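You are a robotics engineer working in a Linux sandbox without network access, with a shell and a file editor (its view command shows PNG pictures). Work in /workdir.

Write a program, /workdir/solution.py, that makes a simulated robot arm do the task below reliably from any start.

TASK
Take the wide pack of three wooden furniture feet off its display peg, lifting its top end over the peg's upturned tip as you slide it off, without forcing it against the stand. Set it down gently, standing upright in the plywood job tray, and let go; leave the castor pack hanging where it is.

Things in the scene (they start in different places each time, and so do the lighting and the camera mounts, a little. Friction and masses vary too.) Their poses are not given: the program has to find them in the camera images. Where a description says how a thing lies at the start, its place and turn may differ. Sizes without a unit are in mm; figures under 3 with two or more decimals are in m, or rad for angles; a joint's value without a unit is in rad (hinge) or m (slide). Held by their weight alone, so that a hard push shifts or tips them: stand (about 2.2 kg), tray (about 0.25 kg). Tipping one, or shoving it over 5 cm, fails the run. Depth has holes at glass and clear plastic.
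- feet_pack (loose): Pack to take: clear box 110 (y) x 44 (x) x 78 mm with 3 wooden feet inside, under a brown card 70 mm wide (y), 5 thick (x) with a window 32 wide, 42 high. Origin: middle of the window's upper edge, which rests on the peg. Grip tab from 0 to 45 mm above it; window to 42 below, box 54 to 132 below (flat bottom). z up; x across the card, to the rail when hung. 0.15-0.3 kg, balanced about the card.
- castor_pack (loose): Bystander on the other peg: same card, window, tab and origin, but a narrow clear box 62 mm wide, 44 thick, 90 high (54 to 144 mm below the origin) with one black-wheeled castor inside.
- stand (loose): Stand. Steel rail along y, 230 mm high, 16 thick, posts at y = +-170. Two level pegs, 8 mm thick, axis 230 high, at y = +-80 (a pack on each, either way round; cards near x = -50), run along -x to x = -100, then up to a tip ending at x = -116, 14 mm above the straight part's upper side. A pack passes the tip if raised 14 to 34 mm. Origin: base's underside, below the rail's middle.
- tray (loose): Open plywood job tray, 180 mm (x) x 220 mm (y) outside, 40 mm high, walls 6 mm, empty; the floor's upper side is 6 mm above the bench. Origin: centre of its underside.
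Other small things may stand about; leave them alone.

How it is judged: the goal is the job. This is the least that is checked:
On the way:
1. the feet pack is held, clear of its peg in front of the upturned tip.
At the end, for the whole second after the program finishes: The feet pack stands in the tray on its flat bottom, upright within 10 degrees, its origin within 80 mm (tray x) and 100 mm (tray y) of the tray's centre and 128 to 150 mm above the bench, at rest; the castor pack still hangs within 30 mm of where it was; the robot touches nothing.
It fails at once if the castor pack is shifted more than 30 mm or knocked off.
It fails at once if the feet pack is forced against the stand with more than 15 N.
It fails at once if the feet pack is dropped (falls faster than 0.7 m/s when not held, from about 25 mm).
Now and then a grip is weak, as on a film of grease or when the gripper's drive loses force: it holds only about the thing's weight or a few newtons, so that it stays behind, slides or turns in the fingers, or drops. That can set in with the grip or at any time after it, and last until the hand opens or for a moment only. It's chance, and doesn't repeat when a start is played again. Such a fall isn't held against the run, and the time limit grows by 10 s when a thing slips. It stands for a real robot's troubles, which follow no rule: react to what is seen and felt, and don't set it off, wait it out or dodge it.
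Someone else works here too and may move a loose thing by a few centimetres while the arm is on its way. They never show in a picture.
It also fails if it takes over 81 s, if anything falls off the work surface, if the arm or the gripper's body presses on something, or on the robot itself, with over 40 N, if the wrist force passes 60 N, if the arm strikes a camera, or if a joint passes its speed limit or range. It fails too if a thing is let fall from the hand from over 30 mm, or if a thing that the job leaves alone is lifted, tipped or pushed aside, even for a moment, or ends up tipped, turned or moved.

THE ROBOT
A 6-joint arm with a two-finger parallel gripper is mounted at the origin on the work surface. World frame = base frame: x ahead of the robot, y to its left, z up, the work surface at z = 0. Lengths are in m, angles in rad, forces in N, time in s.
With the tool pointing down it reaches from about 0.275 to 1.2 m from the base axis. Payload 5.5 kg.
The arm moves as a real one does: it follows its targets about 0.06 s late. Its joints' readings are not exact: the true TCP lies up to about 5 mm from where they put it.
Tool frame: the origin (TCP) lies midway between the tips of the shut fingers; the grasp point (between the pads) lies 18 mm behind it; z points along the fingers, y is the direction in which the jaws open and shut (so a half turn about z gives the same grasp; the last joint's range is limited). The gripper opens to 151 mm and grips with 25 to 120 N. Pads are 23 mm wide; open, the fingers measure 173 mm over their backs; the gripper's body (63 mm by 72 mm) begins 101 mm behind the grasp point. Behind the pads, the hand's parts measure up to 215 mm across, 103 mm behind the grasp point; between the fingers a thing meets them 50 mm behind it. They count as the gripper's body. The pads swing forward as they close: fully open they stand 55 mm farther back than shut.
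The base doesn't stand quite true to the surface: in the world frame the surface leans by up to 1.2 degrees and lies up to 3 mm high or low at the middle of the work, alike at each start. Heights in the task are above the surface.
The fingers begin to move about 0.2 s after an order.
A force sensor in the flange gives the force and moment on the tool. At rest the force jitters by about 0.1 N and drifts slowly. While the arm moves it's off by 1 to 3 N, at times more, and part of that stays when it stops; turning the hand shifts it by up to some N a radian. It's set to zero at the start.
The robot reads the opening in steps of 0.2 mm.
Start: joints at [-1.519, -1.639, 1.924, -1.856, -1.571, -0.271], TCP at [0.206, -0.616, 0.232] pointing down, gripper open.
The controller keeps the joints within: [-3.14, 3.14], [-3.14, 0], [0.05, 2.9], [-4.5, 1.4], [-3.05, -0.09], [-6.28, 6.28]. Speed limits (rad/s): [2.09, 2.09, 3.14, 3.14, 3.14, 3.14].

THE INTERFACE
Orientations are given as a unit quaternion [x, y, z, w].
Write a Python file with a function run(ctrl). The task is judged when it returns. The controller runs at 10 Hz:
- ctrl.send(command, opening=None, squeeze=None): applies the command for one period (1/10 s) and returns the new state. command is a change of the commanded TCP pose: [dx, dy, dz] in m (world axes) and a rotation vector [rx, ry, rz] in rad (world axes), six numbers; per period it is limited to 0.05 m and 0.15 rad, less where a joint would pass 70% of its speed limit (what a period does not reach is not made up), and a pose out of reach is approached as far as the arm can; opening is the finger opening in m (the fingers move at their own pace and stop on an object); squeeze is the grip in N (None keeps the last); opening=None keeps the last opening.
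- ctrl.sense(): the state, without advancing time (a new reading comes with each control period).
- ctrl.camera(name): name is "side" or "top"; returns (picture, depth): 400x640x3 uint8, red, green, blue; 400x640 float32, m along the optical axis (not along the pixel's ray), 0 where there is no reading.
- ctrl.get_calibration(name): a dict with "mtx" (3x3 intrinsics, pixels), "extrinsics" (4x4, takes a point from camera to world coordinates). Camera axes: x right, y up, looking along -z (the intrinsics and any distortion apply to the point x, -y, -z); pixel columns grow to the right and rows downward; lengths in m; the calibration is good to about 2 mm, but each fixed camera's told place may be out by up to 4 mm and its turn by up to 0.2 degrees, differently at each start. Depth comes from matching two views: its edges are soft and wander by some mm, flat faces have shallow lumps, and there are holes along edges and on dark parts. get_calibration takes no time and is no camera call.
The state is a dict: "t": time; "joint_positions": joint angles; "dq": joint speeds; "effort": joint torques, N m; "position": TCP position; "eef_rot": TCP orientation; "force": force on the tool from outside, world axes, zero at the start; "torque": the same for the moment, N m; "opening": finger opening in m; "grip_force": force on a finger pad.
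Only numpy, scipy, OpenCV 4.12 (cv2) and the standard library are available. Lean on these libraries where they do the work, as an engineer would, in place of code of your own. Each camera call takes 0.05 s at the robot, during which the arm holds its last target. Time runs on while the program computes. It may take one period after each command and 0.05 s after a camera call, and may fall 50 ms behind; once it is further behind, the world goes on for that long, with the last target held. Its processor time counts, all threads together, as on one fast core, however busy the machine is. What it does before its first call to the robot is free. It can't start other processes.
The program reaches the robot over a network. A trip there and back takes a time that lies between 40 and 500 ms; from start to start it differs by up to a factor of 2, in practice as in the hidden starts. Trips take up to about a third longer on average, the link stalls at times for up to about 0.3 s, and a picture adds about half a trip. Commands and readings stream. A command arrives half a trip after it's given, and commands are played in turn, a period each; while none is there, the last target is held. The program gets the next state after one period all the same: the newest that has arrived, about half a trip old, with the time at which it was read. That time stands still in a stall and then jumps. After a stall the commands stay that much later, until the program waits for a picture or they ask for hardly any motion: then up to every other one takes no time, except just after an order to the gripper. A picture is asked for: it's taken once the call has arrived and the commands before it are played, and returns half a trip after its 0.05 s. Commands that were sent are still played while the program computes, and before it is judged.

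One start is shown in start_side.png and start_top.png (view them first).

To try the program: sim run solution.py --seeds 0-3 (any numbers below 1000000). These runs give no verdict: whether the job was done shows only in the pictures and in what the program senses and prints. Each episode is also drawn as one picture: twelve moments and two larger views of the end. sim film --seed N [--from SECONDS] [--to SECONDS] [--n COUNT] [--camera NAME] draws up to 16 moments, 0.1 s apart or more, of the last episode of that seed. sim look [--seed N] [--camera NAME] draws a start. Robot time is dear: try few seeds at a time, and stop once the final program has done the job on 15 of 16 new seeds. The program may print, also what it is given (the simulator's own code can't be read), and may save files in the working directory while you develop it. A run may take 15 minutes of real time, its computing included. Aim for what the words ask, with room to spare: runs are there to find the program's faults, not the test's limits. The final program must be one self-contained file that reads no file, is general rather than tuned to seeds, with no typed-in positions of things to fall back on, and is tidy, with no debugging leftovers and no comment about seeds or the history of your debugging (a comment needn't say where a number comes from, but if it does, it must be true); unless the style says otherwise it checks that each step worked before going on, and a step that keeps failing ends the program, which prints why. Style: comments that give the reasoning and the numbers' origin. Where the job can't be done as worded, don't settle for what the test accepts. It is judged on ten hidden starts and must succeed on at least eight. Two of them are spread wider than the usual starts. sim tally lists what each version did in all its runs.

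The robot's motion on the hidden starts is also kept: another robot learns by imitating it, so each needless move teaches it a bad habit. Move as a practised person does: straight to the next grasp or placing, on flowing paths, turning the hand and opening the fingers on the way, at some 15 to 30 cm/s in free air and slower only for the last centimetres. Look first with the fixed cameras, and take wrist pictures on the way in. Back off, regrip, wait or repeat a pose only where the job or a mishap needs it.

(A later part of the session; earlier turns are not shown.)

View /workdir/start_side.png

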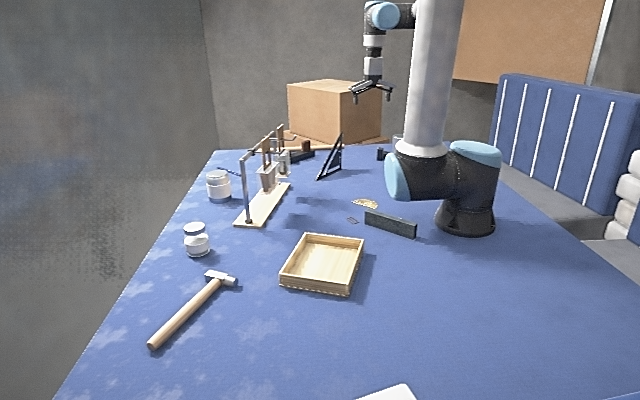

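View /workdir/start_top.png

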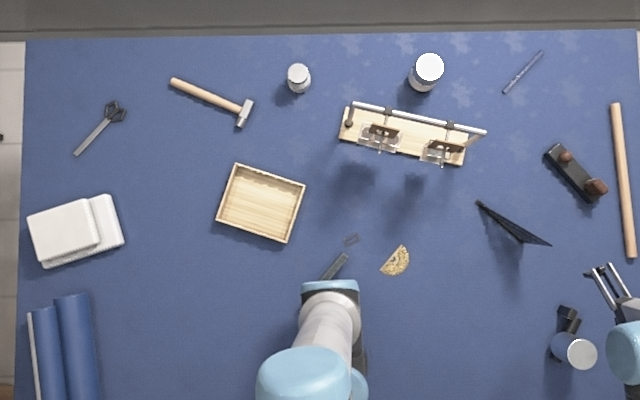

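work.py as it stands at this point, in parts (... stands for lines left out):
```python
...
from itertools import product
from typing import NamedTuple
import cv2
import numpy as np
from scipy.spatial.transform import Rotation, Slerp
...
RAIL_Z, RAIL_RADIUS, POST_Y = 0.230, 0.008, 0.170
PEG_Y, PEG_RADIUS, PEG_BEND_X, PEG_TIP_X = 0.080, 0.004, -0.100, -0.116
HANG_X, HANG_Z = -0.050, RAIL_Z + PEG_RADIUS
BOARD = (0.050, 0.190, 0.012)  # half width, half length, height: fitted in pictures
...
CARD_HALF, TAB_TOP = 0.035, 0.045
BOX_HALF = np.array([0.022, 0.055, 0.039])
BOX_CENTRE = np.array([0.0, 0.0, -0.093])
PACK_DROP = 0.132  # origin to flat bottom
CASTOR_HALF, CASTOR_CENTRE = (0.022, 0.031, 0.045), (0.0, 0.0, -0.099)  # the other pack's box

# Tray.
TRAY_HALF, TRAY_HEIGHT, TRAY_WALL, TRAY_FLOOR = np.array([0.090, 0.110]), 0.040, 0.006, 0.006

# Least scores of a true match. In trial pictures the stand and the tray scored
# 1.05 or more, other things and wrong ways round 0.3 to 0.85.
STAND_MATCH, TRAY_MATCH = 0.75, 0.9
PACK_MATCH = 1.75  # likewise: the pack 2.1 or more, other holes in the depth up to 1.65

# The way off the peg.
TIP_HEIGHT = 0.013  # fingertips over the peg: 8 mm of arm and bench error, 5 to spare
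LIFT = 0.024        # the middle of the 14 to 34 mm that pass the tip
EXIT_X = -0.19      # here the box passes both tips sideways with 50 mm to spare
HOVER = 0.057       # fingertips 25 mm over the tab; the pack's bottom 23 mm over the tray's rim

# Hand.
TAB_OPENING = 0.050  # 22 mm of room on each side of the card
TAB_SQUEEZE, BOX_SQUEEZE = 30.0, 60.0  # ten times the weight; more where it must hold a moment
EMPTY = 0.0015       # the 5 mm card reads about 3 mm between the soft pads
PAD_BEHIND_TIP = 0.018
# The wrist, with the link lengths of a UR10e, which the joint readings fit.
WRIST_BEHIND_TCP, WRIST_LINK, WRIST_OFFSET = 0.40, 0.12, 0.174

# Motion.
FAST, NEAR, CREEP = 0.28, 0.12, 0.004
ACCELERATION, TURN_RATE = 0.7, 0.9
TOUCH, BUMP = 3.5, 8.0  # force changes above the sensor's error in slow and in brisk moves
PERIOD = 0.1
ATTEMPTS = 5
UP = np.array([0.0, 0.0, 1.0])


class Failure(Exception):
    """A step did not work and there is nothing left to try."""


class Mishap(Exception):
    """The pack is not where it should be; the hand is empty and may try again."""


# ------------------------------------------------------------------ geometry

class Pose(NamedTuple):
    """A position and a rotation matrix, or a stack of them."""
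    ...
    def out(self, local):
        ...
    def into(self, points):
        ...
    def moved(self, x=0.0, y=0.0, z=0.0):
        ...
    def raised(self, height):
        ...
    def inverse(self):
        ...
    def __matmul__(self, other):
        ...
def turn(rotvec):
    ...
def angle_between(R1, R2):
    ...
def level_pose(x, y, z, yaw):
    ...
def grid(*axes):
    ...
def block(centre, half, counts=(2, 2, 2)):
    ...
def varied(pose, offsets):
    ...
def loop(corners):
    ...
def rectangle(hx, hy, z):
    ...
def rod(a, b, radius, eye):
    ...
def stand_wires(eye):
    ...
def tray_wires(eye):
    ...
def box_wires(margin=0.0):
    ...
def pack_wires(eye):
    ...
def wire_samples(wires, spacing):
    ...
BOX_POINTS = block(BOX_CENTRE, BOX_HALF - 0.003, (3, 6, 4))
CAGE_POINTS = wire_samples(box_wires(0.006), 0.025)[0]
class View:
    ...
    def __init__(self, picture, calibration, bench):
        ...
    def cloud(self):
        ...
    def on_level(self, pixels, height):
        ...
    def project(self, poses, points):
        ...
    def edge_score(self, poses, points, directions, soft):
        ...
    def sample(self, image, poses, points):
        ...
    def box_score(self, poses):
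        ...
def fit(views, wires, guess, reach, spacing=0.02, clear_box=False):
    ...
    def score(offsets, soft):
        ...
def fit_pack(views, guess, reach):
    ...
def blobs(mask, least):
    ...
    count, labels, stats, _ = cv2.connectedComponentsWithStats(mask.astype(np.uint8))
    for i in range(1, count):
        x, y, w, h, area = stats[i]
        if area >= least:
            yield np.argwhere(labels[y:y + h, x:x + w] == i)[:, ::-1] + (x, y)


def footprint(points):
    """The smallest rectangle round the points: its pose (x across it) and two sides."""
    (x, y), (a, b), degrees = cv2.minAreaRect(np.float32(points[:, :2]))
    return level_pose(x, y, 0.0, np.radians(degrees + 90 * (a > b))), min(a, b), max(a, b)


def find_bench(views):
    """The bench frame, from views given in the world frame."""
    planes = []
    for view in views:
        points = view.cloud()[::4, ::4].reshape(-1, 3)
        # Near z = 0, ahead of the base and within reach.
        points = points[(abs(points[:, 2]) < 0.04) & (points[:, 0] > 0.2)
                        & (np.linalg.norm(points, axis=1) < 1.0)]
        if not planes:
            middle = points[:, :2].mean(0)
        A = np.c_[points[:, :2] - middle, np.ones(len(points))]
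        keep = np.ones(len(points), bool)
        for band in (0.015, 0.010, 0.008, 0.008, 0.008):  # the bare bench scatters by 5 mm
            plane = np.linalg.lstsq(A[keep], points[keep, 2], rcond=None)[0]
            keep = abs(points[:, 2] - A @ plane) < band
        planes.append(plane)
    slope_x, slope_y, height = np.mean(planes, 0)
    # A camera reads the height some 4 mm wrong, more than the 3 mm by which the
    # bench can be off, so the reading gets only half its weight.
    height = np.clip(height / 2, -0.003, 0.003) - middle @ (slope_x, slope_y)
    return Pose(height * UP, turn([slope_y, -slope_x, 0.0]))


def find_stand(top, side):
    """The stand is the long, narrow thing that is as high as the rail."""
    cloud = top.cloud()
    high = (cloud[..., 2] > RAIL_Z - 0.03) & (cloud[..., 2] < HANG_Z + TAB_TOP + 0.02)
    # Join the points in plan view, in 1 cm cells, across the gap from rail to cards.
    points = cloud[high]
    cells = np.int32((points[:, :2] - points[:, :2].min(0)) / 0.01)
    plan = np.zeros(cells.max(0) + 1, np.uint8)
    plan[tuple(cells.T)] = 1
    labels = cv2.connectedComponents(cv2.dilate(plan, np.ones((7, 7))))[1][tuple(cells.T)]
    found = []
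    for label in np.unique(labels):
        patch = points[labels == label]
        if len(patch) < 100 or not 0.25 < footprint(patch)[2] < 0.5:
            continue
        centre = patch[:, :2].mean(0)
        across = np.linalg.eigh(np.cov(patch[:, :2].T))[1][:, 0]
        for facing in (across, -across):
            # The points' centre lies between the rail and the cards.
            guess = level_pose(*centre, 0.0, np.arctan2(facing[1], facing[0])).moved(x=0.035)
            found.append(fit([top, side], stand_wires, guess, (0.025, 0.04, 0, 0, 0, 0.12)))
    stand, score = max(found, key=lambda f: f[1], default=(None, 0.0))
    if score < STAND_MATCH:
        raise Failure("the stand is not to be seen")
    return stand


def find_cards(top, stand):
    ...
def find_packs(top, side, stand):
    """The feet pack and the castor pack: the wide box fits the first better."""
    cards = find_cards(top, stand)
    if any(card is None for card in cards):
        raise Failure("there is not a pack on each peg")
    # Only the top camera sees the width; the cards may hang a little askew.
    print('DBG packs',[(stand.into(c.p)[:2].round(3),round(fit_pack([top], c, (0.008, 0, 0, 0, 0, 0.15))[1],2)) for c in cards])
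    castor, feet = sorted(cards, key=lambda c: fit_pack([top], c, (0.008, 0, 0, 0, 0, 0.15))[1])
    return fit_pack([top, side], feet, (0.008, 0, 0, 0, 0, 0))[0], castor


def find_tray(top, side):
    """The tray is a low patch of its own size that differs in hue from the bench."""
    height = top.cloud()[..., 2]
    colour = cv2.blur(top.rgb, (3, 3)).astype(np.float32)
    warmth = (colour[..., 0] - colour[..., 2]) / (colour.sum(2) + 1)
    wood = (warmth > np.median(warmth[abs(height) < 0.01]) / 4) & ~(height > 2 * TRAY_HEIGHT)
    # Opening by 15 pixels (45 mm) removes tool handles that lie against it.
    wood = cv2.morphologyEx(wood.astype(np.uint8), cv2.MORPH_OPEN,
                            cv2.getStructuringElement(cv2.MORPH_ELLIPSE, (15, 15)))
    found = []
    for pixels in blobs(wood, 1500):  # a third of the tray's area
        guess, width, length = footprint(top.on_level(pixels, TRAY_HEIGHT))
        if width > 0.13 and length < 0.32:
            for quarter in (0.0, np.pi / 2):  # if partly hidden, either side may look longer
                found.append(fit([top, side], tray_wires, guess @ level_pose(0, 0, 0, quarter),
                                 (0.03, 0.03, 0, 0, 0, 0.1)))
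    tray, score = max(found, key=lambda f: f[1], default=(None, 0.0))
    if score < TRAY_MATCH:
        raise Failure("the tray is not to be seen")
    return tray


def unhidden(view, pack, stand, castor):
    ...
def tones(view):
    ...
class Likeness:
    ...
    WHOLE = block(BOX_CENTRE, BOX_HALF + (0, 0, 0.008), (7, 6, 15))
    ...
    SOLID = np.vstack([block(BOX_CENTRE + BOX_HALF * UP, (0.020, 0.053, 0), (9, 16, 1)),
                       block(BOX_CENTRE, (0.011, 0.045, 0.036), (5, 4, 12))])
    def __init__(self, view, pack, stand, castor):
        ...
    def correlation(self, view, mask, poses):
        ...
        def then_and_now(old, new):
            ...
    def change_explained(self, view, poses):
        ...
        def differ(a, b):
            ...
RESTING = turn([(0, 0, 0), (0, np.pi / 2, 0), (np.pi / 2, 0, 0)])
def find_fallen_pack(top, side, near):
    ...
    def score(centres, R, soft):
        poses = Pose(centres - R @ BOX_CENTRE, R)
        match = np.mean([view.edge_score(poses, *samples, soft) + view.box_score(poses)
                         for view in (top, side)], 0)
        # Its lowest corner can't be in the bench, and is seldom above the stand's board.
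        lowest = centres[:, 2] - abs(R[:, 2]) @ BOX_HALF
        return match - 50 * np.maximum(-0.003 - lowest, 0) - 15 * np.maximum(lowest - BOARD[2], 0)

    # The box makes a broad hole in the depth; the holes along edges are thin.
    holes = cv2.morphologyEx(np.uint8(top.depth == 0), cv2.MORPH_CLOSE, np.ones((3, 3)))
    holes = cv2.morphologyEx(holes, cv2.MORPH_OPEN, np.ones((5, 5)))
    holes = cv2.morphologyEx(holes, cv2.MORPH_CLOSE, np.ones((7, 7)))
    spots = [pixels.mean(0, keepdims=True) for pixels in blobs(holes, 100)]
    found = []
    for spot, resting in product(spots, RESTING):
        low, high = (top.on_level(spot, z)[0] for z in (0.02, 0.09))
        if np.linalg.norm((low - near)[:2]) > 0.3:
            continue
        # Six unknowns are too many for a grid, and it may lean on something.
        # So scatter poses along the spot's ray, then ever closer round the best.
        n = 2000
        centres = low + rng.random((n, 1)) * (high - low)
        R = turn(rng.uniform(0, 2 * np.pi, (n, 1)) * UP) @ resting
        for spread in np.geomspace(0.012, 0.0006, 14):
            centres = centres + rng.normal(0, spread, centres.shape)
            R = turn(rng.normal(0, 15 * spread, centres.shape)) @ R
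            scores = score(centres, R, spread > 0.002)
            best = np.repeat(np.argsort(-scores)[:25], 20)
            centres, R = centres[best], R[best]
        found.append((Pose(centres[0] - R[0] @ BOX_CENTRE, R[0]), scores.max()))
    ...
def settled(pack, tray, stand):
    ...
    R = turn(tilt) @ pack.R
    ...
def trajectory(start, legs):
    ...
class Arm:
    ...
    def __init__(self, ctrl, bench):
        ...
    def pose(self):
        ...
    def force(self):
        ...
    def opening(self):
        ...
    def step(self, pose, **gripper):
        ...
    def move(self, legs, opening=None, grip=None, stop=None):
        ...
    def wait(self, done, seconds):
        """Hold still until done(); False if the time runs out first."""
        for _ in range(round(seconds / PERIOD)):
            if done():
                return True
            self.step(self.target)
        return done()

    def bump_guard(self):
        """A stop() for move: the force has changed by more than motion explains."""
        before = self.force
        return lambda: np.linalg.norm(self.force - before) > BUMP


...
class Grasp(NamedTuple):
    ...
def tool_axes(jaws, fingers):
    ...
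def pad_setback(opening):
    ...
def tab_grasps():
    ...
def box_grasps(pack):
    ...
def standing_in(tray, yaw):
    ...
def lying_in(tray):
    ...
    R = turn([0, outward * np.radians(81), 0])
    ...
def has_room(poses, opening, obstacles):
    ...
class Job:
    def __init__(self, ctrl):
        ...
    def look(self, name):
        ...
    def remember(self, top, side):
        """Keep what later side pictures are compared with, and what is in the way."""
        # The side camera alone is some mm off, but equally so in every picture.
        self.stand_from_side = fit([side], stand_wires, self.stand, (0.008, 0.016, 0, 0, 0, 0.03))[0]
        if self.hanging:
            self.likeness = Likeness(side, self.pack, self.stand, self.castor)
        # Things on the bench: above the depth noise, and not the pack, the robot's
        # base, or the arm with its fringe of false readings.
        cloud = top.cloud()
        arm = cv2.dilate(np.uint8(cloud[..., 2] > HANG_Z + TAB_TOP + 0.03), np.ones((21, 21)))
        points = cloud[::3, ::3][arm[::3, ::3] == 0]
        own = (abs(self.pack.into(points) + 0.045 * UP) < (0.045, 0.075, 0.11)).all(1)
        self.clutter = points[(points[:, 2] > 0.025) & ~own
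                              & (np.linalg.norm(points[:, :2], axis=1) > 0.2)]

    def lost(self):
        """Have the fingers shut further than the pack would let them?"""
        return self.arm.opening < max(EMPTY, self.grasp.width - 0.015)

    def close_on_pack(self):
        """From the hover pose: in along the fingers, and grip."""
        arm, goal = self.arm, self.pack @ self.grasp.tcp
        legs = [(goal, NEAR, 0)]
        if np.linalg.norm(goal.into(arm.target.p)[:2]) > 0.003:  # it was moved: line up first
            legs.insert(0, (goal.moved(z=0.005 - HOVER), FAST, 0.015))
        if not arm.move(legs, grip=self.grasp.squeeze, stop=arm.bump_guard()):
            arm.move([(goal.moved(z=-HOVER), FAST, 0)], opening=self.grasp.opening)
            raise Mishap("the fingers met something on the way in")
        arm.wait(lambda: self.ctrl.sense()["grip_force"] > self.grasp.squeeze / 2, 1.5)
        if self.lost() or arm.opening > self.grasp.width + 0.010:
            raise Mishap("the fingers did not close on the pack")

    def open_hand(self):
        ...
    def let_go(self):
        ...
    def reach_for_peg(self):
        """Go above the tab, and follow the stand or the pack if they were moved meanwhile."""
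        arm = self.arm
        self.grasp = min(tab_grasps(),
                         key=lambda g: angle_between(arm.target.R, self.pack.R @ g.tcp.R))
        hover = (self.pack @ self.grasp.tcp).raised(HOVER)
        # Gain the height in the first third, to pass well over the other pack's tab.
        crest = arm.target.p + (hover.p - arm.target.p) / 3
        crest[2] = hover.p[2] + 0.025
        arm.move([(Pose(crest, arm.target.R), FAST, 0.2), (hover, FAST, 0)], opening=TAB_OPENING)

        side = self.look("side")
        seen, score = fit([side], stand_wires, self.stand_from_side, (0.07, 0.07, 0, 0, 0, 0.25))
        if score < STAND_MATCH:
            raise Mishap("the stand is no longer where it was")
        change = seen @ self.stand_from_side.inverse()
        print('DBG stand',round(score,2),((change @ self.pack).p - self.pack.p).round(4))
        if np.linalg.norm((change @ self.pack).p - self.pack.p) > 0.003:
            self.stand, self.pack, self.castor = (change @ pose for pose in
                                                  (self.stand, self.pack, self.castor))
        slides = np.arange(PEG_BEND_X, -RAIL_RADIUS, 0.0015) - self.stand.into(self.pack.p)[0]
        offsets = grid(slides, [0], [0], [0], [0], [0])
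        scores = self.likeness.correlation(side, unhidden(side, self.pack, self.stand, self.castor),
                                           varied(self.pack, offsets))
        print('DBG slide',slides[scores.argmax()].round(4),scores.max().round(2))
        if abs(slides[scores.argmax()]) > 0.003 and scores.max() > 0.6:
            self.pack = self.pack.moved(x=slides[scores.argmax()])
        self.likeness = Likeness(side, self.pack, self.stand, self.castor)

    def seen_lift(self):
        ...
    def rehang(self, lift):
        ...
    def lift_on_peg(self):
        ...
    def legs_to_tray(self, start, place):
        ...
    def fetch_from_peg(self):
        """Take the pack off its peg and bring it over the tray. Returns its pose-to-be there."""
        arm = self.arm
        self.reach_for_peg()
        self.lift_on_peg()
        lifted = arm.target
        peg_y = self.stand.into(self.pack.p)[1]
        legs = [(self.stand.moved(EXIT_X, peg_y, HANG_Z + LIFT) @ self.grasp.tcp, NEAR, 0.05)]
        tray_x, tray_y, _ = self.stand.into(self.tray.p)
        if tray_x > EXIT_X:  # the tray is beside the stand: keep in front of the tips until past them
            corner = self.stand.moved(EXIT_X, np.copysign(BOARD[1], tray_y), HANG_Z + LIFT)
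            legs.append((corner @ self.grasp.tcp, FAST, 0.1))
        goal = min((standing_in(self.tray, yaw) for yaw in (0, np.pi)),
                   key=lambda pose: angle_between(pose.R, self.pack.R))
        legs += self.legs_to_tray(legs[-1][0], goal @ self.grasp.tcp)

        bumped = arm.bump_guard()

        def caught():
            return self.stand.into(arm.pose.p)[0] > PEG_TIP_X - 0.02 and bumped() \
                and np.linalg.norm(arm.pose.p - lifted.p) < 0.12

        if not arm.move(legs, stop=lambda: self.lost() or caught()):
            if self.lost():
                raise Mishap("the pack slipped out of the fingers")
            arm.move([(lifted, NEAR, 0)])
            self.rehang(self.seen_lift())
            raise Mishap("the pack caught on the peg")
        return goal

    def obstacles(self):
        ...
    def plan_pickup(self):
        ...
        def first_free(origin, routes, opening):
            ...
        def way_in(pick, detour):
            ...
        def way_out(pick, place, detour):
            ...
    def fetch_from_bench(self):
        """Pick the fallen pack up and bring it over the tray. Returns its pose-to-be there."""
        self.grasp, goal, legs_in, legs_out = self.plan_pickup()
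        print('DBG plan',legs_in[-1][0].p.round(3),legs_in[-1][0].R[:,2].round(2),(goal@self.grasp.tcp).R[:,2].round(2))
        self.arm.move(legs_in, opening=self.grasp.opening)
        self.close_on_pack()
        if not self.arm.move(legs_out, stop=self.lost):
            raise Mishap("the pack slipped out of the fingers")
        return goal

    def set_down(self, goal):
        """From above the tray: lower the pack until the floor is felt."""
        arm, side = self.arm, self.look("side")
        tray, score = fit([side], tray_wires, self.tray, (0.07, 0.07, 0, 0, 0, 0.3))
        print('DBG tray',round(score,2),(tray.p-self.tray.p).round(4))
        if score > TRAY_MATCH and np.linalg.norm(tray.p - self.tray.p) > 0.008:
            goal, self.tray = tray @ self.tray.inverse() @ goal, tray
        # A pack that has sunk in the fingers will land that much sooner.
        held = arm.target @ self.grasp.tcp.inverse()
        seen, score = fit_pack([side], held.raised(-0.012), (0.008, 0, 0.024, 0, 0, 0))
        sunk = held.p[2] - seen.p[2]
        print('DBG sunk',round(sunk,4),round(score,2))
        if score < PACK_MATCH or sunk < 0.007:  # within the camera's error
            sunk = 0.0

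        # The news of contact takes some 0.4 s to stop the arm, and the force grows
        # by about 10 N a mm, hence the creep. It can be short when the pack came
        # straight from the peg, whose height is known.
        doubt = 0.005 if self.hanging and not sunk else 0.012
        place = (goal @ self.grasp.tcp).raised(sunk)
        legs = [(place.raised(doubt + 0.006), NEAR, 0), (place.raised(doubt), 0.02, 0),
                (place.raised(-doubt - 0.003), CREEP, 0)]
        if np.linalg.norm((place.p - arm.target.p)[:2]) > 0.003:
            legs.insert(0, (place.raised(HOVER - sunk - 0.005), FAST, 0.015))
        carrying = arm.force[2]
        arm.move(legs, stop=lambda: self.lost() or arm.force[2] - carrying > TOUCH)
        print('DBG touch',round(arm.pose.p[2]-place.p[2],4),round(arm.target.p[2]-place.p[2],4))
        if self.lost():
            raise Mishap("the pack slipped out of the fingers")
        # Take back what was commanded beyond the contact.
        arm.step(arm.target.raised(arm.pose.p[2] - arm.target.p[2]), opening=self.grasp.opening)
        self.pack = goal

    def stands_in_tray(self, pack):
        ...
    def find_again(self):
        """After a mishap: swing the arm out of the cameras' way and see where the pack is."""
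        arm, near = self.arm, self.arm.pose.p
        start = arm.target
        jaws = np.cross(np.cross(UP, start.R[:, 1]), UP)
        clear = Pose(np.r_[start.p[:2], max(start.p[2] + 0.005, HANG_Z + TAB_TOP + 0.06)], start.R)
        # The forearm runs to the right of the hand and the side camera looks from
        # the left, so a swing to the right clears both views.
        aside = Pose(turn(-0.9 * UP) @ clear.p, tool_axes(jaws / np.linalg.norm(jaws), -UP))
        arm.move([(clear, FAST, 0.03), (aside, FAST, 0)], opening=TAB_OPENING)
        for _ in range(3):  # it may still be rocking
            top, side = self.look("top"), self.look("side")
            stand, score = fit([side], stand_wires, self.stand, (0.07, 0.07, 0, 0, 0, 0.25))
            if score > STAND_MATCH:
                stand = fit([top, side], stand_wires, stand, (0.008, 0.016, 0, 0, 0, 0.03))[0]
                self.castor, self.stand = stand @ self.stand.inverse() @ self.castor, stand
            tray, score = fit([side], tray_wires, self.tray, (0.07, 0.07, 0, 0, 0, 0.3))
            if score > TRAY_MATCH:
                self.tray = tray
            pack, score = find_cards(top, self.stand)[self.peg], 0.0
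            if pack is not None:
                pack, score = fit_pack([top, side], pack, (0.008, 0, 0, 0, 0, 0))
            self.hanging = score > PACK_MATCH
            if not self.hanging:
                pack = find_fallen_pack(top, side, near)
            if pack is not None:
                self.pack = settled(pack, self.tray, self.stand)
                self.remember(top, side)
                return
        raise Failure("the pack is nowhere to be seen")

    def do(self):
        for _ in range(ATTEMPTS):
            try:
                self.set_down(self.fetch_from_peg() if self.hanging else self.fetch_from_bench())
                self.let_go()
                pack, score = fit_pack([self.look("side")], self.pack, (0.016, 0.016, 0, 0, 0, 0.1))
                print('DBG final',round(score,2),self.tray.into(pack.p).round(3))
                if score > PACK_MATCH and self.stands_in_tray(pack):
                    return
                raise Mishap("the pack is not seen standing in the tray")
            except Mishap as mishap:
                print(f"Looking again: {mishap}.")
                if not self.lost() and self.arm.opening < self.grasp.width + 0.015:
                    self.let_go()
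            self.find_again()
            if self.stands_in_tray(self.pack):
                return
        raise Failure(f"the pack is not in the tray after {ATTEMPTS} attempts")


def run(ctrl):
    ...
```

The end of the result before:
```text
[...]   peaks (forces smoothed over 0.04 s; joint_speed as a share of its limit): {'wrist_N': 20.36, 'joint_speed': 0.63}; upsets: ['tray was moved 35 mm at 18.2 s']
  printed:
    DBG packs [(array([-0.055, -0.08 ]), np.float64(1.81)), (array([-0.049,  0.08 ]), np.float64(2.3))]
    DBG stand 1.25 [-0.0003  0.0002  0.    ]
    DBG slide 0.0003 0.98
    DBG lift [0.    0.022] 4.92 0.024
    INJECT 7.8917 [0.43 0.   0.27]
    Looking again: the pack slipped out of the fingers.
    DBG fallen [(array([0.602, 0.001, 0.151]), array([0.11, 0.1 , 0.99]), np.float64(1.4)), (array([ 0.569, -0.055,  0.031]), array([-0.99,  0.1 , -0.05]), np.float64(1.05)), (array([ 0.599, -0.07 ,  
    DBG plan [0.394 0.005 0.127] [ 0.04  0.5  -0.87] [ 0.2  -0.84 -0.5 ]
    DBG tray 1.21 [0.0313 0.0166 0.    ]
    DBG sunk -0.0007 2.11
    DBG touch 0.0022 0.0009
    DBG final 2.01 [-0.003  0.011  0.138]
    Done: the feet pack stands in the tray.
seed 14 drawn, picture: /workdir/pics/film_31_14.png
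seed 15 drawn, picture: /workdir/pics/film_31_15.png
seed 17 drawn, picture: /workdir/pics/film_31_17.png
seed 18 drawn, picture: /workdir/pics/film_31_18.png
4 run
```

```bash
cd /workdir; python3 - <<'E'
import pickle,numpy as np,cv2
for f in('d14','d15','d18'):
    d=pickle.load(open(f'data/{f}.pkl','rb'));print(f)
    for c,o,s in d['log']:
        if np.linalg.norm(s['force'])>16:print(' ',s['t'],(s['position']*1000).round(),s['force'].round(),round(s['opening'],4),round(s['grip_force']))
cv2.imwrite('a.png',np.vstack([np.hstack([cv2.imread(f'pics/film_31_{i}.png')[675:,600:] for i in r]) for r in((14,15),(17,18))]))
E
```

View /workdir/a.png

```text
d14
  16.8667 [305. 153.  -7.] [-29.  -1.  60.] 0.1094 50
  26.075 [448. 348.   8.] [-5. -4. 17.] 0.1089 82
  26.175 [448. 348.   8.] [-6. -3. 17.] 0.1089 83
  36.3333 [427. 367.  24.] [ -5. -20.  56.] 0.112 61
  36.4333 [427. 367.  25.] [ -5. -16.  43.] 0.1118 66
  36.5333 [427. 367.  25.] [ -5. -15.  42.] 0.1118 66
  36.6333 [427. 367.  25.] [ -1. -10.  22.] 0.1113 72
d15
  17.6333 [394. 267.  16.] [-11.  -9.  45.] 0.112 64
  17.7417 [394. 267.  17.] [-9. -8. 32.] 0.1118 68
  17.8417 [394. 267.  17.] [-9. -8. 31.] 0.1118 69
  23.8333 [456. 216.  27.] [ 2. -1. 17.] 0.1113 80
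  23.9333 [457. 216.  25.] [ 3.  1. 17.] 0.1113 76
  33.925 [428. 231.  16.] [-9. -7. 56.] 0.112 63
  34.025 [428. 231.  16.] [-8. -4. 42.] 0.1118 68
  34.125 [428. 231.  16.] [-7. -5. 41.] 0.1118 68
  34.225 [428. 231.  17.] [-4. -2. 21.] 0.1115 75
d18
  15.7667 [397.  33.  76.] [-4. -0. 23.] 0.0441 19
  15.8667 [398.  33.  77.] [-3.  2. 17.] 0.0427 59
  15.9583 [398.  33.  77.] [-3.  2. 17.] 0.0427 59
  16.0583 [398.  33.  77.] [-3.  2. 16.] 0.0427 59
  23.7833 [418. 282.  51.] [-4. -2. 17.] 0.0427 61
  23.8833 [418. 282.  50.] [-3. -3. 18.] 0.0427 61
```

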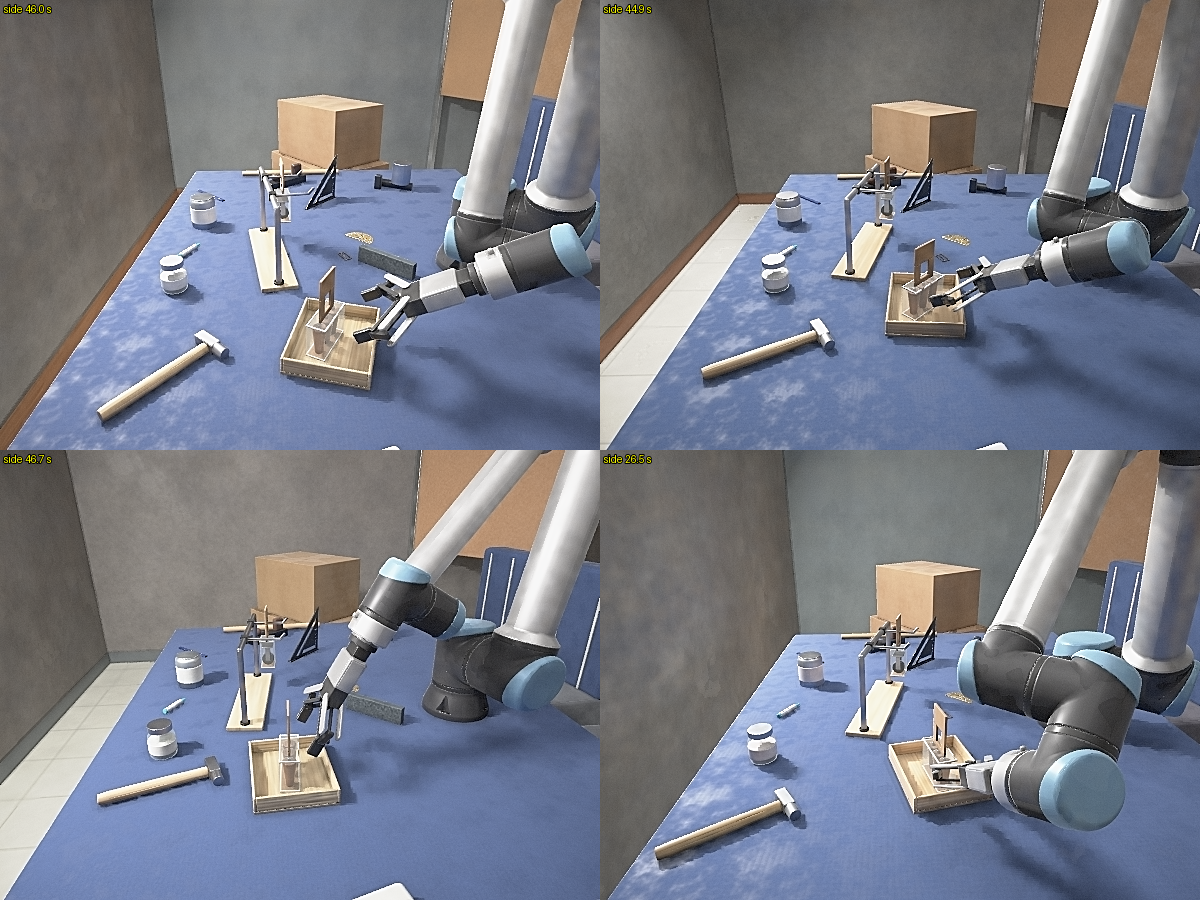

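```bash
cd /workdir; python3 - <<'E'
s=open('work.py').read()
def rep(a,b):
    global s
    assert s.count(a)==1,a
    s=s.replace(a,b)
def span(a,b,n):
    global s
    i=s.index(a);j=s.index(b,i);s=s[:i]+n+s[j:]
span("TAB_SQUEEZE, BOX","EMPTY =",'''TAB_SQUEEZE = 30.0   # ten times the greatest weight
BOX_SQUEEZE = 25.0   # the least: when wide open, the pads press down as hard as they squeeze
''')
span("# Least scores","# The way off",'''# Least scores of a true match. In trial pictures the stand and the tray scored 1.0
# or more and other things about 0.4; the pack 2.0 or more and other holes under 1.75.
MATCH, PACK_MATCH = 0.75, 1.8

''')
s=s.replace("STAND_MATCH","MATCH").replace("TRAY_MATCH","MATCH")
span("def footprint","def find_bench","")
rep("footprint(patch)[2]","max(cv2.minAreaRect(np.float32(patch))[1])")
rep("    points = cloud[high]\n","    points = cloud[high][:, :2]\n")
rep("(points[:, :2] - points[:, :2].min(0))","(points - points.min(0))")
s=s.replace("patch[:, :2]","patch")
span("def find_tray","    tray, score = max",'''def find_tray(top, side):
    """The tray is a broad, low patch, warmer in hue than the blue bench, that fits its model."""
    height = top.cloud()[..., 2]
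    colour = cv2.blur(top.rgb, (3, 3)).astype(np.float32)
    warmth = (colour[..., 0] - colour[..., 2]) / (colour.sum(2) + 1)
    wood = (warmth > np.median(warmth[abs(height) < 0.01]) / 4) & ~(height > 2 * TRAY_HEIGHT)
    # A 140 mm square fits on the tray, but not on the stand's board or a tool beside it.
    size = round(0.14 * top.K[0, 0] / top.camera.p[2])
    found = []
    for pixels in blobs(cv2.blur(np.float32(wood), (size, size)) > 0.92, 20):
        x, y, _ = top.on_level(pixels, TRAY_HEIGHT / 2).mean(0)
        found.append(fit([top, side], tray_wires, level_pose(x, y, 0, 0),
                         (0.03, 0.03, 0, 0, 0, np.pi / 2)))
''')
rep("place.raised(doubt + 0.006)","place.raised(2.2 * doubt)")
rep("sunk = held.p[2] - seen.p[2]","sunk = min(held.p[2] - seen.p[2], TAB_TOP - TIP_HEIGHT)")
span("        tray, score = fit([side], tray_wires, self.tray, (0.07, 0.07, 0, 0, 0, 0.3))\n        print","        # A pack that has sunk in the fingers will",'''        goal = self.follow_tray(side) @ goal
''')
rep('''    def lost(self):''','''    def follow_tray(self, side):
        """Update the tray's pose if it is seen to have moved, and return the motion."""
        before = self.tray
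        seen, score = fit([side], tray_wires, before, SHOVED)
        print('DBG tray',round(score,2),(seen.p-self.tray.p).round(4))
        if score > MATCH and np.linalg.norm(seen.p - before.p) > 0.008:  # the camera's error
            self.tray = seen
        return self.tray @ before.inverse()

    def lost(self):''')
span("            stand, score = fit([side], stand_wires, self.stand, (0.07","            pack, score = find_cards",'''            stand, score = fit([side], stand_wires, self.stand, SHOVED)
            stand = (fit([top, side], stand_wires, stand, CAMERA_ERROR)[0] if score > MATCH
                     else find_stand(top, side))
            self.castor, self.stand = stand @ self.stand.inverse() @ self.castor, stand
            self.follow_tray(side)
''')
s=s.replace("(0.07, 0.07, 0, 0, 0, 0.25)","SHOVED").replace("(0.008, 0.016, 0, 0, 0, 0.03)","CAMERA_ERROR")
rep("\n# The way off",'''# How far to search (x, y, z, three turns): for a thing someone may have moved, and
# for one already placed by another camera.
SHOVED, CAMERA_ERROR = (0.07, 0.07, 0, 0, 0, 0.3), (0.008, 0.016, 0, 0, 0, 0.03)

# The way off''')
span("        def caught():","        if not arm.move(legs, stop=lambda: self.lost() or c",'''        def caught():
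            x, y, _ = self.stand.into(arm.pose.p)
            return bumped() and x > PEG_TIP_X - 0.02 and abs(y - peg_y) < CARD_HALF

''')
rep('''    def bump_guard''','''    def catch_up(self):
        """Wait to arrive. In a big turn the controller may drop motion at a joint's
        speed limit; then carry on from where the arm really is."""
        if not self.wait(lambda: np.linalg.norm(self.pose.p - self.target.p) < 0.002
                         and angle_between(self.pose.R, self.target.R) < 0.01, 1.5):
            self.target = self.pose

    def bump_guard''')
rep('''        self.arm.move(legs_in, opening=self.grasp.opening)
''','''        self.arm.move(legs_in, opening=self.grasp.opening)
        self.arm.catch_up()
''')
rep('''            raise Mishap("the pack slipped out of the fingers")
        return goal

    def set_down''','''            raise Mishap("the pack slipped out of the fingers")
        self.arm.catch_up()
        return goal

    def set_down''')
rep("squeeze / 2, 1.5)","squeeze / 2, 2.0)")
rep('''                pack, score = fit_pack([self.look("side")], self.pack,''','''                side = self.look("side")
                self.follow_tray(side)
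                pack, score = fit_pack([side], self.pack,''')
rep("; the hand is empty and may try again.",", but another try may work.")
open('work.py','w').write(s)
E
grep -v "print('DBG" work.py > solution.py
cat > t10.py <<'E'
import pickle,glob
from solution import *
for f in sorted(glob.glob('data/[rd][0-9]*.pkl')):
    d=pickle.load(open(f,'rb'));P=d['pics']
    class C:
        q=P[:2]
        def camera(s,n):return s.q.pop(0)[1]
        def get_calibration(s,n):return d['cal'][n]
        def sense(s):return P[0][2]
    j=Job(C());top=View(P[0][1],d['cal']['top'],j.bench);print(f,j.stand.p.round(2),j.tray.p.round(2),fit([top],tray_wires,j.tray,(.004,.004,0,0,0,0))[1])
E
python3 t10.py; sed -n '1,75p;/--- the job/,$p' solution.py; awk 'length>100' solution.py
```

```text
data/d12.pkl [ 0.56 -0.15  0.  ] [0.47 0.3  0.  ] 1.4917036
data/d13.pkl [ 0.69 -0.19  0.  ] [0.42 0.25 0.  ] 1.3951775
data/d14.pkl [ 0.59 -0.05  0.  ] [0.43 0.35 0.  ] 1.4812083
data/d15.pkl [ 0.6  -0.11  0.  ] [0.45 0.21 0.  ] 1.394989
data/d16.pkl [ 0.68 -0.16  0.  ] [0.53 0.38 0.  ] 1.5472628
data/d17.pkl [ 0.6  -0.11  0.  ] [0.51 0.3  0.  ] 1.4427706
data/d18.pkl [ 0.57 -0.11  0.  ] [0.39 0.24 0.  ] 1.5514066
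data/r0.pkl [ 0.66 -0.19  0.  ] [0.52 0.45 0.  ] 1.4401592
data/r1.pkl [ 0.72 -0.04  0.  ] [0.38 0.31 0.  ] 1.5885116
data/r10.pkl [ 0.62 -0.23  0.  ] [0.43 0.32 0.  ] 1.4367037
data/r11.pkl [ 0.66 -0.19  0.  ] [0.4  0.28 0.  ] 1.529379
data/r2.pkl [ 0.64 -0.11  0.  ] [0.46 0.41 0.  ] 1.4600714
data/r3.pkl [ 0.58 -0.09  0.  ] [0.41 0.42 0.  ] 1.4591562
data/r4.pkl [ 0.69 -0.17  0.  ] [0.49 0.4  0.  ] 1.4981247
data/r5.pkl [ 0.65 -0.15  0.  ] [0.56 0.34 0.  ] 1.5567425
data/r6.pkl [ 0.64 -0.12  0.  ] [0.45 0.44 0.  ] 1.3655682
data/r7.pkl [ 0.7  -0.14  0.  ] [0.34 0.4  0.  ] 1.5374619
data/r8.pkl [ 0.6  -0.16  0.  ] [0.43 0.39 0.  ] 1.4663769
data/r9.pkl [ 0.59 -0.02  0.  ] [0.43 0.33 0.  ] 1.4941691
"""Take the feet pack off its display peg and stand it in the job tray.

The hand comes from above and pinches the card's tab, so the pack hangs plumb
under the fingers from peg to tray and never has to be turned over. Things are
found roughly in the depth picture, then exactly by laying wire models over the
colour picture, whose edges are far sharper.

A picture stops the arm, so after the first look there is only one where a
mistake would cost: above the tab (has anything been moved?), after the lift (has
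the pack come along?), above the tray (both questions) and at the end. These use
the side camera, as the wrist hides the work from the top one. A pack that slips
is taken again, from the peg or from wherever it has fallen.

Units are m, rad, N and s. All poses are in the bench frame: the world frame
tilted onto the measured work surface. Sizes come from the task description
unless a comment says otherwise.
"""
from itertools import product
from typing import NamedTuple

import cv2
import numpy as np
from scipy.spatial.transform import Rotation, Slerp

# Stand.
RAIL_Z, RAIL_RADIUS, POST_Y = 0.230, 0.008, 0.170
PEG_Y, PEG_RADIUS, PEG_BEND_X, PEG_TIP_X = 0.080, 0.004, -0.100, -0.116
HANG_X, HANG_Z = -0.050, RAIL_Z + PEG_RADIUS
BOARD = (0.050, 0.190, 0.012)  # half width, half length, height: fitted in pictures

# Feet pack, from its origin (the window's upper edge).
CARD_HALF, TAB_TOP = 0.035, 0.045
BOX_HALF = np.array([0.022, 0.055, 0.039])
BOX_CENTRE = np.array([0.0, 0.0, -0.093])
PACK_DROP = 0.132  # origin to flat bottom
CASTOR_HALF, CASTOR_CENTRE = (0.022, 0.031, 0.045), (0.0, 0.0, -0.099)  # the other pack's box

# Tray.
TRAY_HALF, TRAY_HEIGHT, TRAY_WALL, TRAY_FLOOR = np.array([0.090, 0.110]), 0.040, 0.006, 0.006

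# Least scores of a true match. In trial pictures the stand and the tray scored 1.0
# or more and other things about 0.4; the pack 2.0 or more and other holes under 1.75.
MATCH, PACK_MATCH = 0.75, 1.8
# How far to search (x, y, z, three turns): for a thing someone may have moved, and
# for one already placed by another camera.
SHOVED, CAMERA_ERROR = (0.07, 0.07, 0, 0, 0, 0.3), (0.008, 0.016, 0, 0, 0, 0.03)

# The way off the peg.
TIP_HEIGHT = 0.013  # fingertips over the peg: 8 mm of arm and bench error, 5 to spare
LIFT = 0.024        # the middle of the 14 to 34 mm that pass the tip
EXIT_X = -0.19      # here the box passes both tips sideways with 50 mm to spare
HOVER = 0.057       # fingertips 25 mm over the tab; the pack's bottom 23 mm over the tray's rim

# Hand.
TAB_OPENING = 0.050  # 22 mm of room on each side of the card
TAB_SQUEEZE = 30.0   # ten times the greatest weight
BOX_SQUEEZE = 25.0   # the least: when wide open, the pads press down as hard as they squeeze
EMPTY = 0.0015       # the 5 mm card reads about 3 mm between the soft pads
PAD_BEHIND_TIP = 0.018
# The wrist, with the link lengths of a UR10e, which the joint readings fit.
WRIST_BEHIND_TCP, WRIST_LINK, WRIST_OFFSET = 0.40, 0.12, 0.174

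# Motion.
FAST, NEAR, CREEP = 0.28, 0.12, 0.004
ACCELERATION, TURN_RATE = 0.7, 0.9
TOUCH, BUMP = 3.5, 8.0  # force changes above the sensor's error in slow and in brisk moves
PERIOD = 0.1
ATTEMPTS = 5

UP = np.array([0.0, 0.0, 1.0])


class Failure(Exception):
    """A step did not work and there is nothing left to try."""

# ------------------------------------------------------------------- the job

class Job:
    def __init__(self, ctrl):
        self.ctrl = ctrl
        shots = [(ctrl.camera(name), ctrl.get_calibration(name)) for name in ("top", "side")]
        self.bench = find_bench([View(*shot, level_pose(0, 0, 0, 0)) for shot in shots])
        self.arm = Arm(ctrl, self.bench)
        top, side = (View(*shot, self.bench) for shot in shots)
        self.stand, self.tray = find_stand(top, side), find_tray(top, side)
        self.pack, self.castor = find_packs(top, side, self.stand)
        self.peg = int(self.stand.into(self.pack.p)[1] > 0)  # index into find_cards
        self.hanging = True
        self.grasp = None
        self.remember(top, side)

    def look(self, name):
        return View(self.ctrl.camera(name), self.ctrl.get_calibration(name), self.bench)

    def remember(self, top, side):
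        """Keep what later side pictures are compared with, and what is in the way."""
        # The side camera alone is some mm off, but equally so in every picture.
        self.stand_from_side = fit([side], stand_wires, self.stand, CAMERA_ERROR)[0]
        if self.hanging:
            self.likeness = Likeness(side, self.pack, self.stand, self.castor)
        # Things on the bench: above the depth noise, and not the pack, the robot's
        # base, or the arm with its fringe of false readings.
        cloud = top.cloud()
        arm = cv2.dilate(np.uint8(cloud[..., 2] > HANG_Z + TAB_TOP + 0.03), np.ones((21, 21)))
        points = cloud[::3, ::3][arm[::3, ::3] == 0]
        own = (abs(self.pack.into(points) + 0.045 * UP) < (0.045, 0.075, 0.11)).all(1)
        self.clutter = points[(points[:, 2] > 0.025) & ~own
                              & (np.linalg.norm(points[:, :2], axis=1) > 0.2)]

    def follow_tray(self, side):
        """Update the tray's pose if it is seen to have moved, and return the motion."""
        before = self.tray
        seen, score = fit([side], tray_wires, before, SHOVED)
        if score > MATCH and np.linalg.norm(seen.p - before.p) > 0.008:  # the camera's error
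            self.tray = seen
        return self.tray @ before.inverse()

    def lost(self):
        """Have the fingers shut further than the pack would let them?"""
        return self.arm.opening < max(EMPTY, self.grasp.width - 0.015)

    def close_on_pack(self):
        """From the hover pose: in along the fingers, and grip."""
        arm, goal = self.arm, self.pack @ self.grasp.tcp
        legs = [(goal, NEAR, 0)]
        if np.linalg.norm(goal.into(arm.target.p)[:2]) > 0.003:  # it was moved: line up first
            legs.insert(0, (goal.moved(z=0.005 - HOVER), FAST, 0.015))
        if not arm.move(legs, grip=self.grasp.squeeze, stop=arm.bump_guard()):
            arm.move([(goal.moved(z=-HOVER), FAST, 0)], opening=self.grasp.opening)
            raise Mishap("the fingers met something on the way in")
        arm.wait(lambda: self.ctrl.sense()["grip_force"] > self.grasp.squeeze / 2, 2.0)
        if self.lost() or arm.opening > self.grasp.width + 0.010:
            raise Mishap("the fingers did not close on the pack")

    def open_hand(self):
        arm, grasp = self.arm, self.grasp
        arm.step(arm.target, opening=grasp.opening)
        if not arm.wait(lambda: arm.opening > grasp.width + 0.003, 2.5):
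            raise Failure("the fingers do not open")

    def let_go(self):
        """Open, and draw back along the fingers until they are clear of the pack."""
        self.open_hand()
        self.arm.move([(self.arm.target.moved(z=-HOVER), FAST, 0)])

    def reach_for_peg(self):
        """Go above the tab, and follow the stand or the pack if they were moved meanwhile."""
        arm = self.arm
        self.grasp = min(tab_grasps(),
                         key=lambda g: angle_between(arm.target.R, self.pack.R @ g.tcp.R))
        hover = (self.pack @ self.grasp.tcp).raised(HOVER)
        # Gain the height in the first third, to pass well over the other pack's tab.
        crest = arm.target.p + (hover.p - arm.target.p) / 3
        crest[2] = hover.p[2] + 0.025
        arm.move([(Pose(crest, arm.target.R), FAST, 0.2), (hover, FAST, 0)], opening=TAB_OPENING)

        side = self.look("side")
        seen, score = fit([side], stand_wires, self.stand_from_side, SHOVED)
        if score < MATCH:
            raise Mishap("the stand is no longer where it was")
        change = seen @ self.stand_from_side.inverse()
        if np.linalg.norm((change @ self.pack).p - self.pack.p) > 0.003:
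            self.stand, self.pack, self.castor = (change @ pose for pose in
                                                  (self.stand, self.pack, self.castor))
        slides = np.arange(PEG_BEND_X, -RAIL_RADIUS, 0.0015) - self.stand.into(self.pack.p)[0]
        offsets = grid(slides, [0], [0], [0], [0], [0])
        scores = self.likeness.correlation(side, unhidden(side, self.pack, self.stand, self.castor),
                                           varied(self.pack, offsets))
        if abs(slides[scores.argmax()]) > 0.003 and scores.max() > 0.6:
            self.pack = self.pack.moved(x=slides[scores.argmax()])
        self.likeness = Likeness(side, self.pack, self.stand, self.castor)

    def seen_lift(self):
        """How far the pack has risen: the highest of the lifts that fit about equally well."""
        # Gripping also centres the card between the pads and squares it up.
        offsets = grid(np.linspace(-0.01, 0.01, 11), [0], np.arange(0, LIFT + 0.003, 0.002),
                       [0], [0], [-0.07, 0, 0.07])
        scores = self.likeness.change_explained(self.look("side"), varied(self.pack, offsets))
        return offsets[scores > scores.max() - 0.35, 2].max()  # in a clear view, 0.35 is about 3 mm

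    def rehang(self, lift):
        """Put the pack back and open. Stopping 5 mm short keeps it from being pressed on the peg."""
        if lift > 0.006 and not self.lost():
            self.arm.move([(self.arm.target.raised(0.005 - lift), NEAR, 0)])
        self.open_hand()

    def lift_on_peg(self):
        """Grip the tab and raise the pack to the height that passes the tip."""
        for retries in range(3):
            unladen = self.arm.force[2]
            self.close_on_pack()
            self.arm.move([(self.arm.target.raised(LIFT), NEAR, 0)])
            # A pack that has sunk in the fingers would catch on the tip, and over
            # the network the force would tell too late. The weight (1.5 N or more)
            # is a poor witness, but it outvotes a camera that objects to a fresh grip too.
            lift = self.seen_lift()
            weight_felt = unladen - self.arm.force[2] > 1.0
            if not self.lost() and (lift > 0.015 or (retries and weight_felt)):
                return
            print("Gripping again: the pack did not rise with the hand.")
            self.rehang(lift)
        raise Mishap("the pack keeps staying behind")

    def legs_to_tray(self, start, place):
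        """Level from start to the tray, higher if clutter asks for it, and curving down."""
        line = np.linspace(start.p[:2], place.p[:2], 20)
        below = np.linalg.norm(self.clutter[:, None, :2] - line, axis=2).min(1) < 0.06
        x, y, _ = self.stand.into(self.clutter).T
        below &= (x < EXIT_X + 0.04) | (abs(y) > BOARD[1])  # the stand is passed, not crossed
        heights = np.sort(self.clutter[below, 2])[:-3]  # without stray points along edges
        needed = heights.max(initial=0.0) + 0.03 + place.p[2] - TRAY_FLOOR
        over = place.raised(max(start.p[2], needed) - place.p[2])
        legs = [(over, FAST, 0.13), (place.raised(HOVER), FAST, 0)]
        if needed > start.p[2] + 0.01:
            legs.insert(0, (start.raised(needed - start.p[2]), FAST, 0.04))
        return legs

    def fetch_from_peg(self):
        """Take the pack off its peg and bring it over the tray. Returns its pose-to-be there."""
        arm = self.arm
        self.reach_for_peg()
        self.lift_on_peg()
        lifted = arm.target
        peg_y = self.stand.into(self.pack.p)[1]
        legs = [(self.stand.moved(EXIT_X, peg_y, HANG_Z + LIFT) @ self.grasp.tcp, NEAR, 0.05)]
        tray_x, tray_y, _ = self.stand.into(self.tray.p)
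        if tray_x > EXIT_X:  # the tray is beside the stand: keep in front of the tips until past them
            corner = self.stand.moved(EXIT_X, np.copysign(BOARD[1], tray_y), HANG_Z + LIFT)
            legs.append((corner @ self.grasp.tcp, FAST, 0.1))
        goal = min((standing_in(self.tray, yaw) for yaw in (0, np.pi)),
                   key=lambda pose: angle_between(pose.R, self.pack.R))
        legs += self.legs_to_tray(legs[-1][0], goal @ self.grasp.tcp)

        bumped = arm.bump_guard()

        def caught():
            x, y, _ = self.stand.into(arm.pose.p)
            return bumped() and x > PEG_TIP_X - 0.02 and abs(y - peg_y) < CARD_HALF

        if not arm.move(legs, stop=lambda: self.lost() or caught()):
            if self.lost():
                raise Mishap("the pack slipped out of the fingers")
            arm.move([(lifted, NEAR, 0)])
            self.rehang(self.seen_lift())
            raise Mishap("the pack caught on the peg")
        return goal

    def obstacles(self):
        """What the hand must keep clear of, each point with its safety distance."""
        tips = [((PEG_BEND_X, y, RAIL_Z), (PEG_TIP_X, y, HANG_Z + 0.010)) for y in (-PEG_Y, PEG_Y)]
        rim = rectangle(*(TRAY_HALF - TRAY_WALL / 2), TRAY_HEIGHT - TRAY_WALL / 2)
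        in_tray = (abs(self.tray.into(self.clutter)[:, :2]) < TRAY_HALF + 0.015).all(1)
        groups = [(self.clutter[~in_tray], 0.006),
                  (self.tray.out(wire_samples(rim, 0.01)[0]), TRAY_WALL / 2),
                  (self.stand.out(wire_samples(stand_wires(UP) + tips, 0.02)[0]), 0.018),
                  (self.castor.out(block((0, 0, -0.05), (0.022, CARD_HALF, 0.095), (2, 3, 7))), 0.018),
                  (np.asarray(self.ctrl.get_calibration("side")["extrinsics"])[None, :3, 3], 0.15)]
        return np.vstack([np.c_[points, np.full(len(points), radius)] for points, radius in groups])

    def plan_pickup(self):
        """For a fallen pack: a grasp, its pose in the tray, and the legs in and out.

        Of the plans with room all the way, the one that turns and leans the hand least.
        """
        start, pack, obstacles = self.arm.target, self.pack, self.obstacles()
        # Where the pegs overhang the pack, the hand comes and goes in front of them.
        detours = [-distance * self.stand.R[:, 0] for distance in (0.0, 0.05, 0.10)]

        def first_free(origin, routes, opening):
            return next((legs for legs in routes
                         if has_room(trajectory(origin, legs), opening, obstacles)), None)

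        def way_in(pick, detour):
            hover, back = pick.moved(z=-HOVER), pick.moved(z=-HOVER - 0.03)
            above = Pose(np.r_[(back.p + detour)[:2], start.p[2]], pick.R)
            return [(above, FAST, 0.06), (back, FAST, 0.03), (hover, NEAR, 0)]

        def way_out(pick, place, detour):
            up = Pose(pick.p + detour + 0.13 * UP, pick.R)
            return [(pick.raised(0.05), FAST, 0.03), (up, FAST, 0.04)] + self.legs_to_tray(up, place)

        # Best along the tray. Laying it down, on either face, is the last resort.
        goals = [(standing_in(self.tray, yaw), abs(np.sin(yaw))) for yaw in np.arange(12) * np.pi / 6]
        goals += [(lying_in(self.tray) @ level_pose(0, 0, 0, yaw), 10) for yaw in (0, np.pi)]
        plans = []
        # Up to 25 degrees of lean, the tab can still be taken from above.
        for grasp in tab_grasps() if pack.R[2, 2] > 0.9 else box_grasps(pack):
            pick = pack @ grasp.tcp
            if not has_room([pick], grasp.opening, obstacles):
                continue
            legs_in = first_free(start, (way_in(pick, d) for d in detours), grasp.opening)
            for goal, dislike in goals if legs_in else []:
                place = goal @ grasp.tcp
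                cost = (angle_between(start.R, pick.R) + angle_between(pick.R, place.R)
                        + 2 * (pick.R[2, 2] + place.R[2, 2]) + dislike)
                if place.R[2, 2] < -0.25:  # a flatter hand would touch the bench
                    plans.append((cost, grasp, goal, legs_in))

        for _, grasp, goal, legs_in in sorted(plans, key=lambda plan: plan[0]):
            pick, place = pack @ grasp.tcp, goal @ grasp.tcp
            if has_room([place, place.moved(z=-HOVER)], grasp.opening, obstacles):
                legs_out = first_free(pick, (way_out(pick, place, d) for d in detours), grasp.width)
                if legs_out:
                    return grasp, goal, legs_in, legs_out
        raise Failure("the pack has fallen where the hand can't get at it")

    def fetch_from_bench(self):
        """Pick the fallen pack up and bring it over the tray. Returns its pose-to-be there."""
        self.grasp, goal, legs_in, legs_out = self.plan_pickup()
        self.arm.move(legs_in, opening=self.grasp.opening)
        self.arm.catch_up()
        self.close_on_pack()
        if not self.arm.move(legs_out, stop=self.lost):
            raise Mishap("the pack slipped out of the fingers")
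        self.arm.catch_up()
        return goal

    def set_down(self, goal):
        """From above the tray: lower the pack until the floor is felt."""
        arm, side = self.arm, self.look("side")
        goal = self.follow_tray(side) @ goal
        # A pack that has sunk in the fingers will land that much sooner.
        held = arm.target @ self.grasp.tcp.inverse()
        seen, score = fit_pack([side], held.raised(-0.012), (0.008, 0, 0.024, 0, 0, 0))
        sunk = min(held.p[2] - seen.p[2], TAB_TOP - TIP_HEIGHT)
        if score < PACK_MATCH or sunk < 0.007:  # within the camera's error
            sunk = 0.0

        # The news of contact takes some 0.4 s to stop the arm, and the force grows
        # by about 10 N a mm, hence the creep. It can be short when the pack came
        # straight from the peg, whose height is known.
        doubt = 0.005 if self.hanging and not sunk else 0.012
        place = (goal @ self.grasp.tcp).raised(sunk)
        legs = [(place.raised(2.2 * doubt), NEAR, 0), (place.raised(doubt), 0.02, 0),
                (place.raised(-doubt - 0.003), CREEP, 0)]
        if np.linalg.norm((place.p - arm.target.p)[:2]) > 0.003:
            legs.insert(0, (place.raised(HOVER - sunk - 0.005), FAST, 0.015))
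        carrying = arm.force[2]
        arm.move(legs, stop=lambda: self.lost() or arm.force[2] - carrying > TOUCH)
        if self.lost():
            raise Mishap("the pack slipped out of the fingers")
        # Take back what was commanded beyond the contact.
        arm.step(arm.target.raised(arm.pose.p[2] - arm.target.p[2]), opening=self.grasp.opening)
        self.pack = goal

    def stands_in_tray(self, pack):
        x, y, z = self.tray.into(pack.p)
        return (pack.R[2, 2] > np.cos(np.radians(8)) and abs(z - TRAY_FLOOR - PACK_DROP) < 0.010
                and (np.abs([x, y]) < TRAY_HALF - TRAY_WALL - BOX_HALF[0] + 0.005).all())

    def find_again(self):
        """After a mishap: swing the arm out of the cameras' way and see where the pack is."""
        arm, near = self.arm, self.arm.pose.p
        start = arm.target
        jaws = np.cross(np.cross(UP, start.R[:, 1]), UP)
        clear = Pose(np.r_[start.p[:2], max(start.p[2] + 0.005, HANG_Z + TAB_TOP + 0.06)], start.R)
        # The forearm runs to the right of the hand and the side camera looks from
        # the left, so a swing to the right clears both views.
        aside = Pose(turn(-0.9 * UP) @ clear.p, tool_axes(jaws / np.linalg.norm(jaws), -UP))
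        arm.move([(clear, FAST, 0.03), (aside, FAST, 0)], opening=TAB_OPENING)
        for _ in range(3):  # it may still be rocking
            top, side = self.look("top"), self.look("side")
            stand, score = fit([side], stand_wires, self.stand, SHOVED)
            stand = (fit([top, side], stand_wires, stand, CAMERA_ERROR)[0] if score > MATCH
                     else find_stand(top, side))
            self.castor, self.stand = stand @ self.stand.inverse() @ self.castor, stand
            self.follow_tray(side)
            pack, score = find_cards(top, self.stand)[self.peg], 0.0
            if pack is not None:
                pack, score = fit_pack([top, side], pack, (0.008, 0, 0, 0, 0, 0))
            self.hanging = score > PACK_MATCH
            if not self.hanging:
                pack = find_fallen_pack(top, side, near)
            if pack is not None:
                self.pack = settled(pack, self.tray, self.stand)
                self.remember(top, side)
                return
        raise Failure("the pack is nowhere to be seen")

    def do(self):
        for _ in range(ATTEMPTS):
            try:
                self.set_down(self.fetch_from_peg() if self.hanging else self.fetch_from_bench())
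                self.let_go()
                side = self.look("side")
                self.follow_tray(side)
                pack, score = fit_pack([side], self.pack, (0.016, 0.016, 0, 0, 0, 0.1))
                if score > PACK_MATCH and self.stands_in_tray(pack):
                    return
                raise Mishap("the pack is not seen standing in the tray")
            except Mishap as mishap:
                print(f"Looking again: {mishap}.")
                if not self.lost() and self.arm.opening < self.grasp.width + 0.015:
                    self.let_go()
            self.find_again()
            if self.stands_in_tray(self.pack):
                return
        raise Failure(f"the pack is not in the tray after {ATTEMPTS} attempts")


def run(ctrl):
    try:
        Job(ctrl).do()
        print("Done: the feet pack stands in the tray.")
    except Failure as failure:
        print(f"Stopped: {failure}.")
        """Put the pack back and open. Stopping 5 mm short keeps it from being pressed on the peg."""
        if tray_x > EXIT_X:  # the tray is beside the stand: keep in front of the tips until past them
                  (self.castor.out(block((0, 0, -0.05), (0.022, CARD_HALF, 0.095), (2, 3, 7))), 0.018),
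            return [(pick.raised(0.05), FAST, 0.03), (up, FAST, 0.04)] + self.legs_to_tray(up, place)
        goals = [(standing_in(self.tray, yaw), abs(np.sin(yaw))) for yaw in np.arange(12) * np.pi / 6]
```

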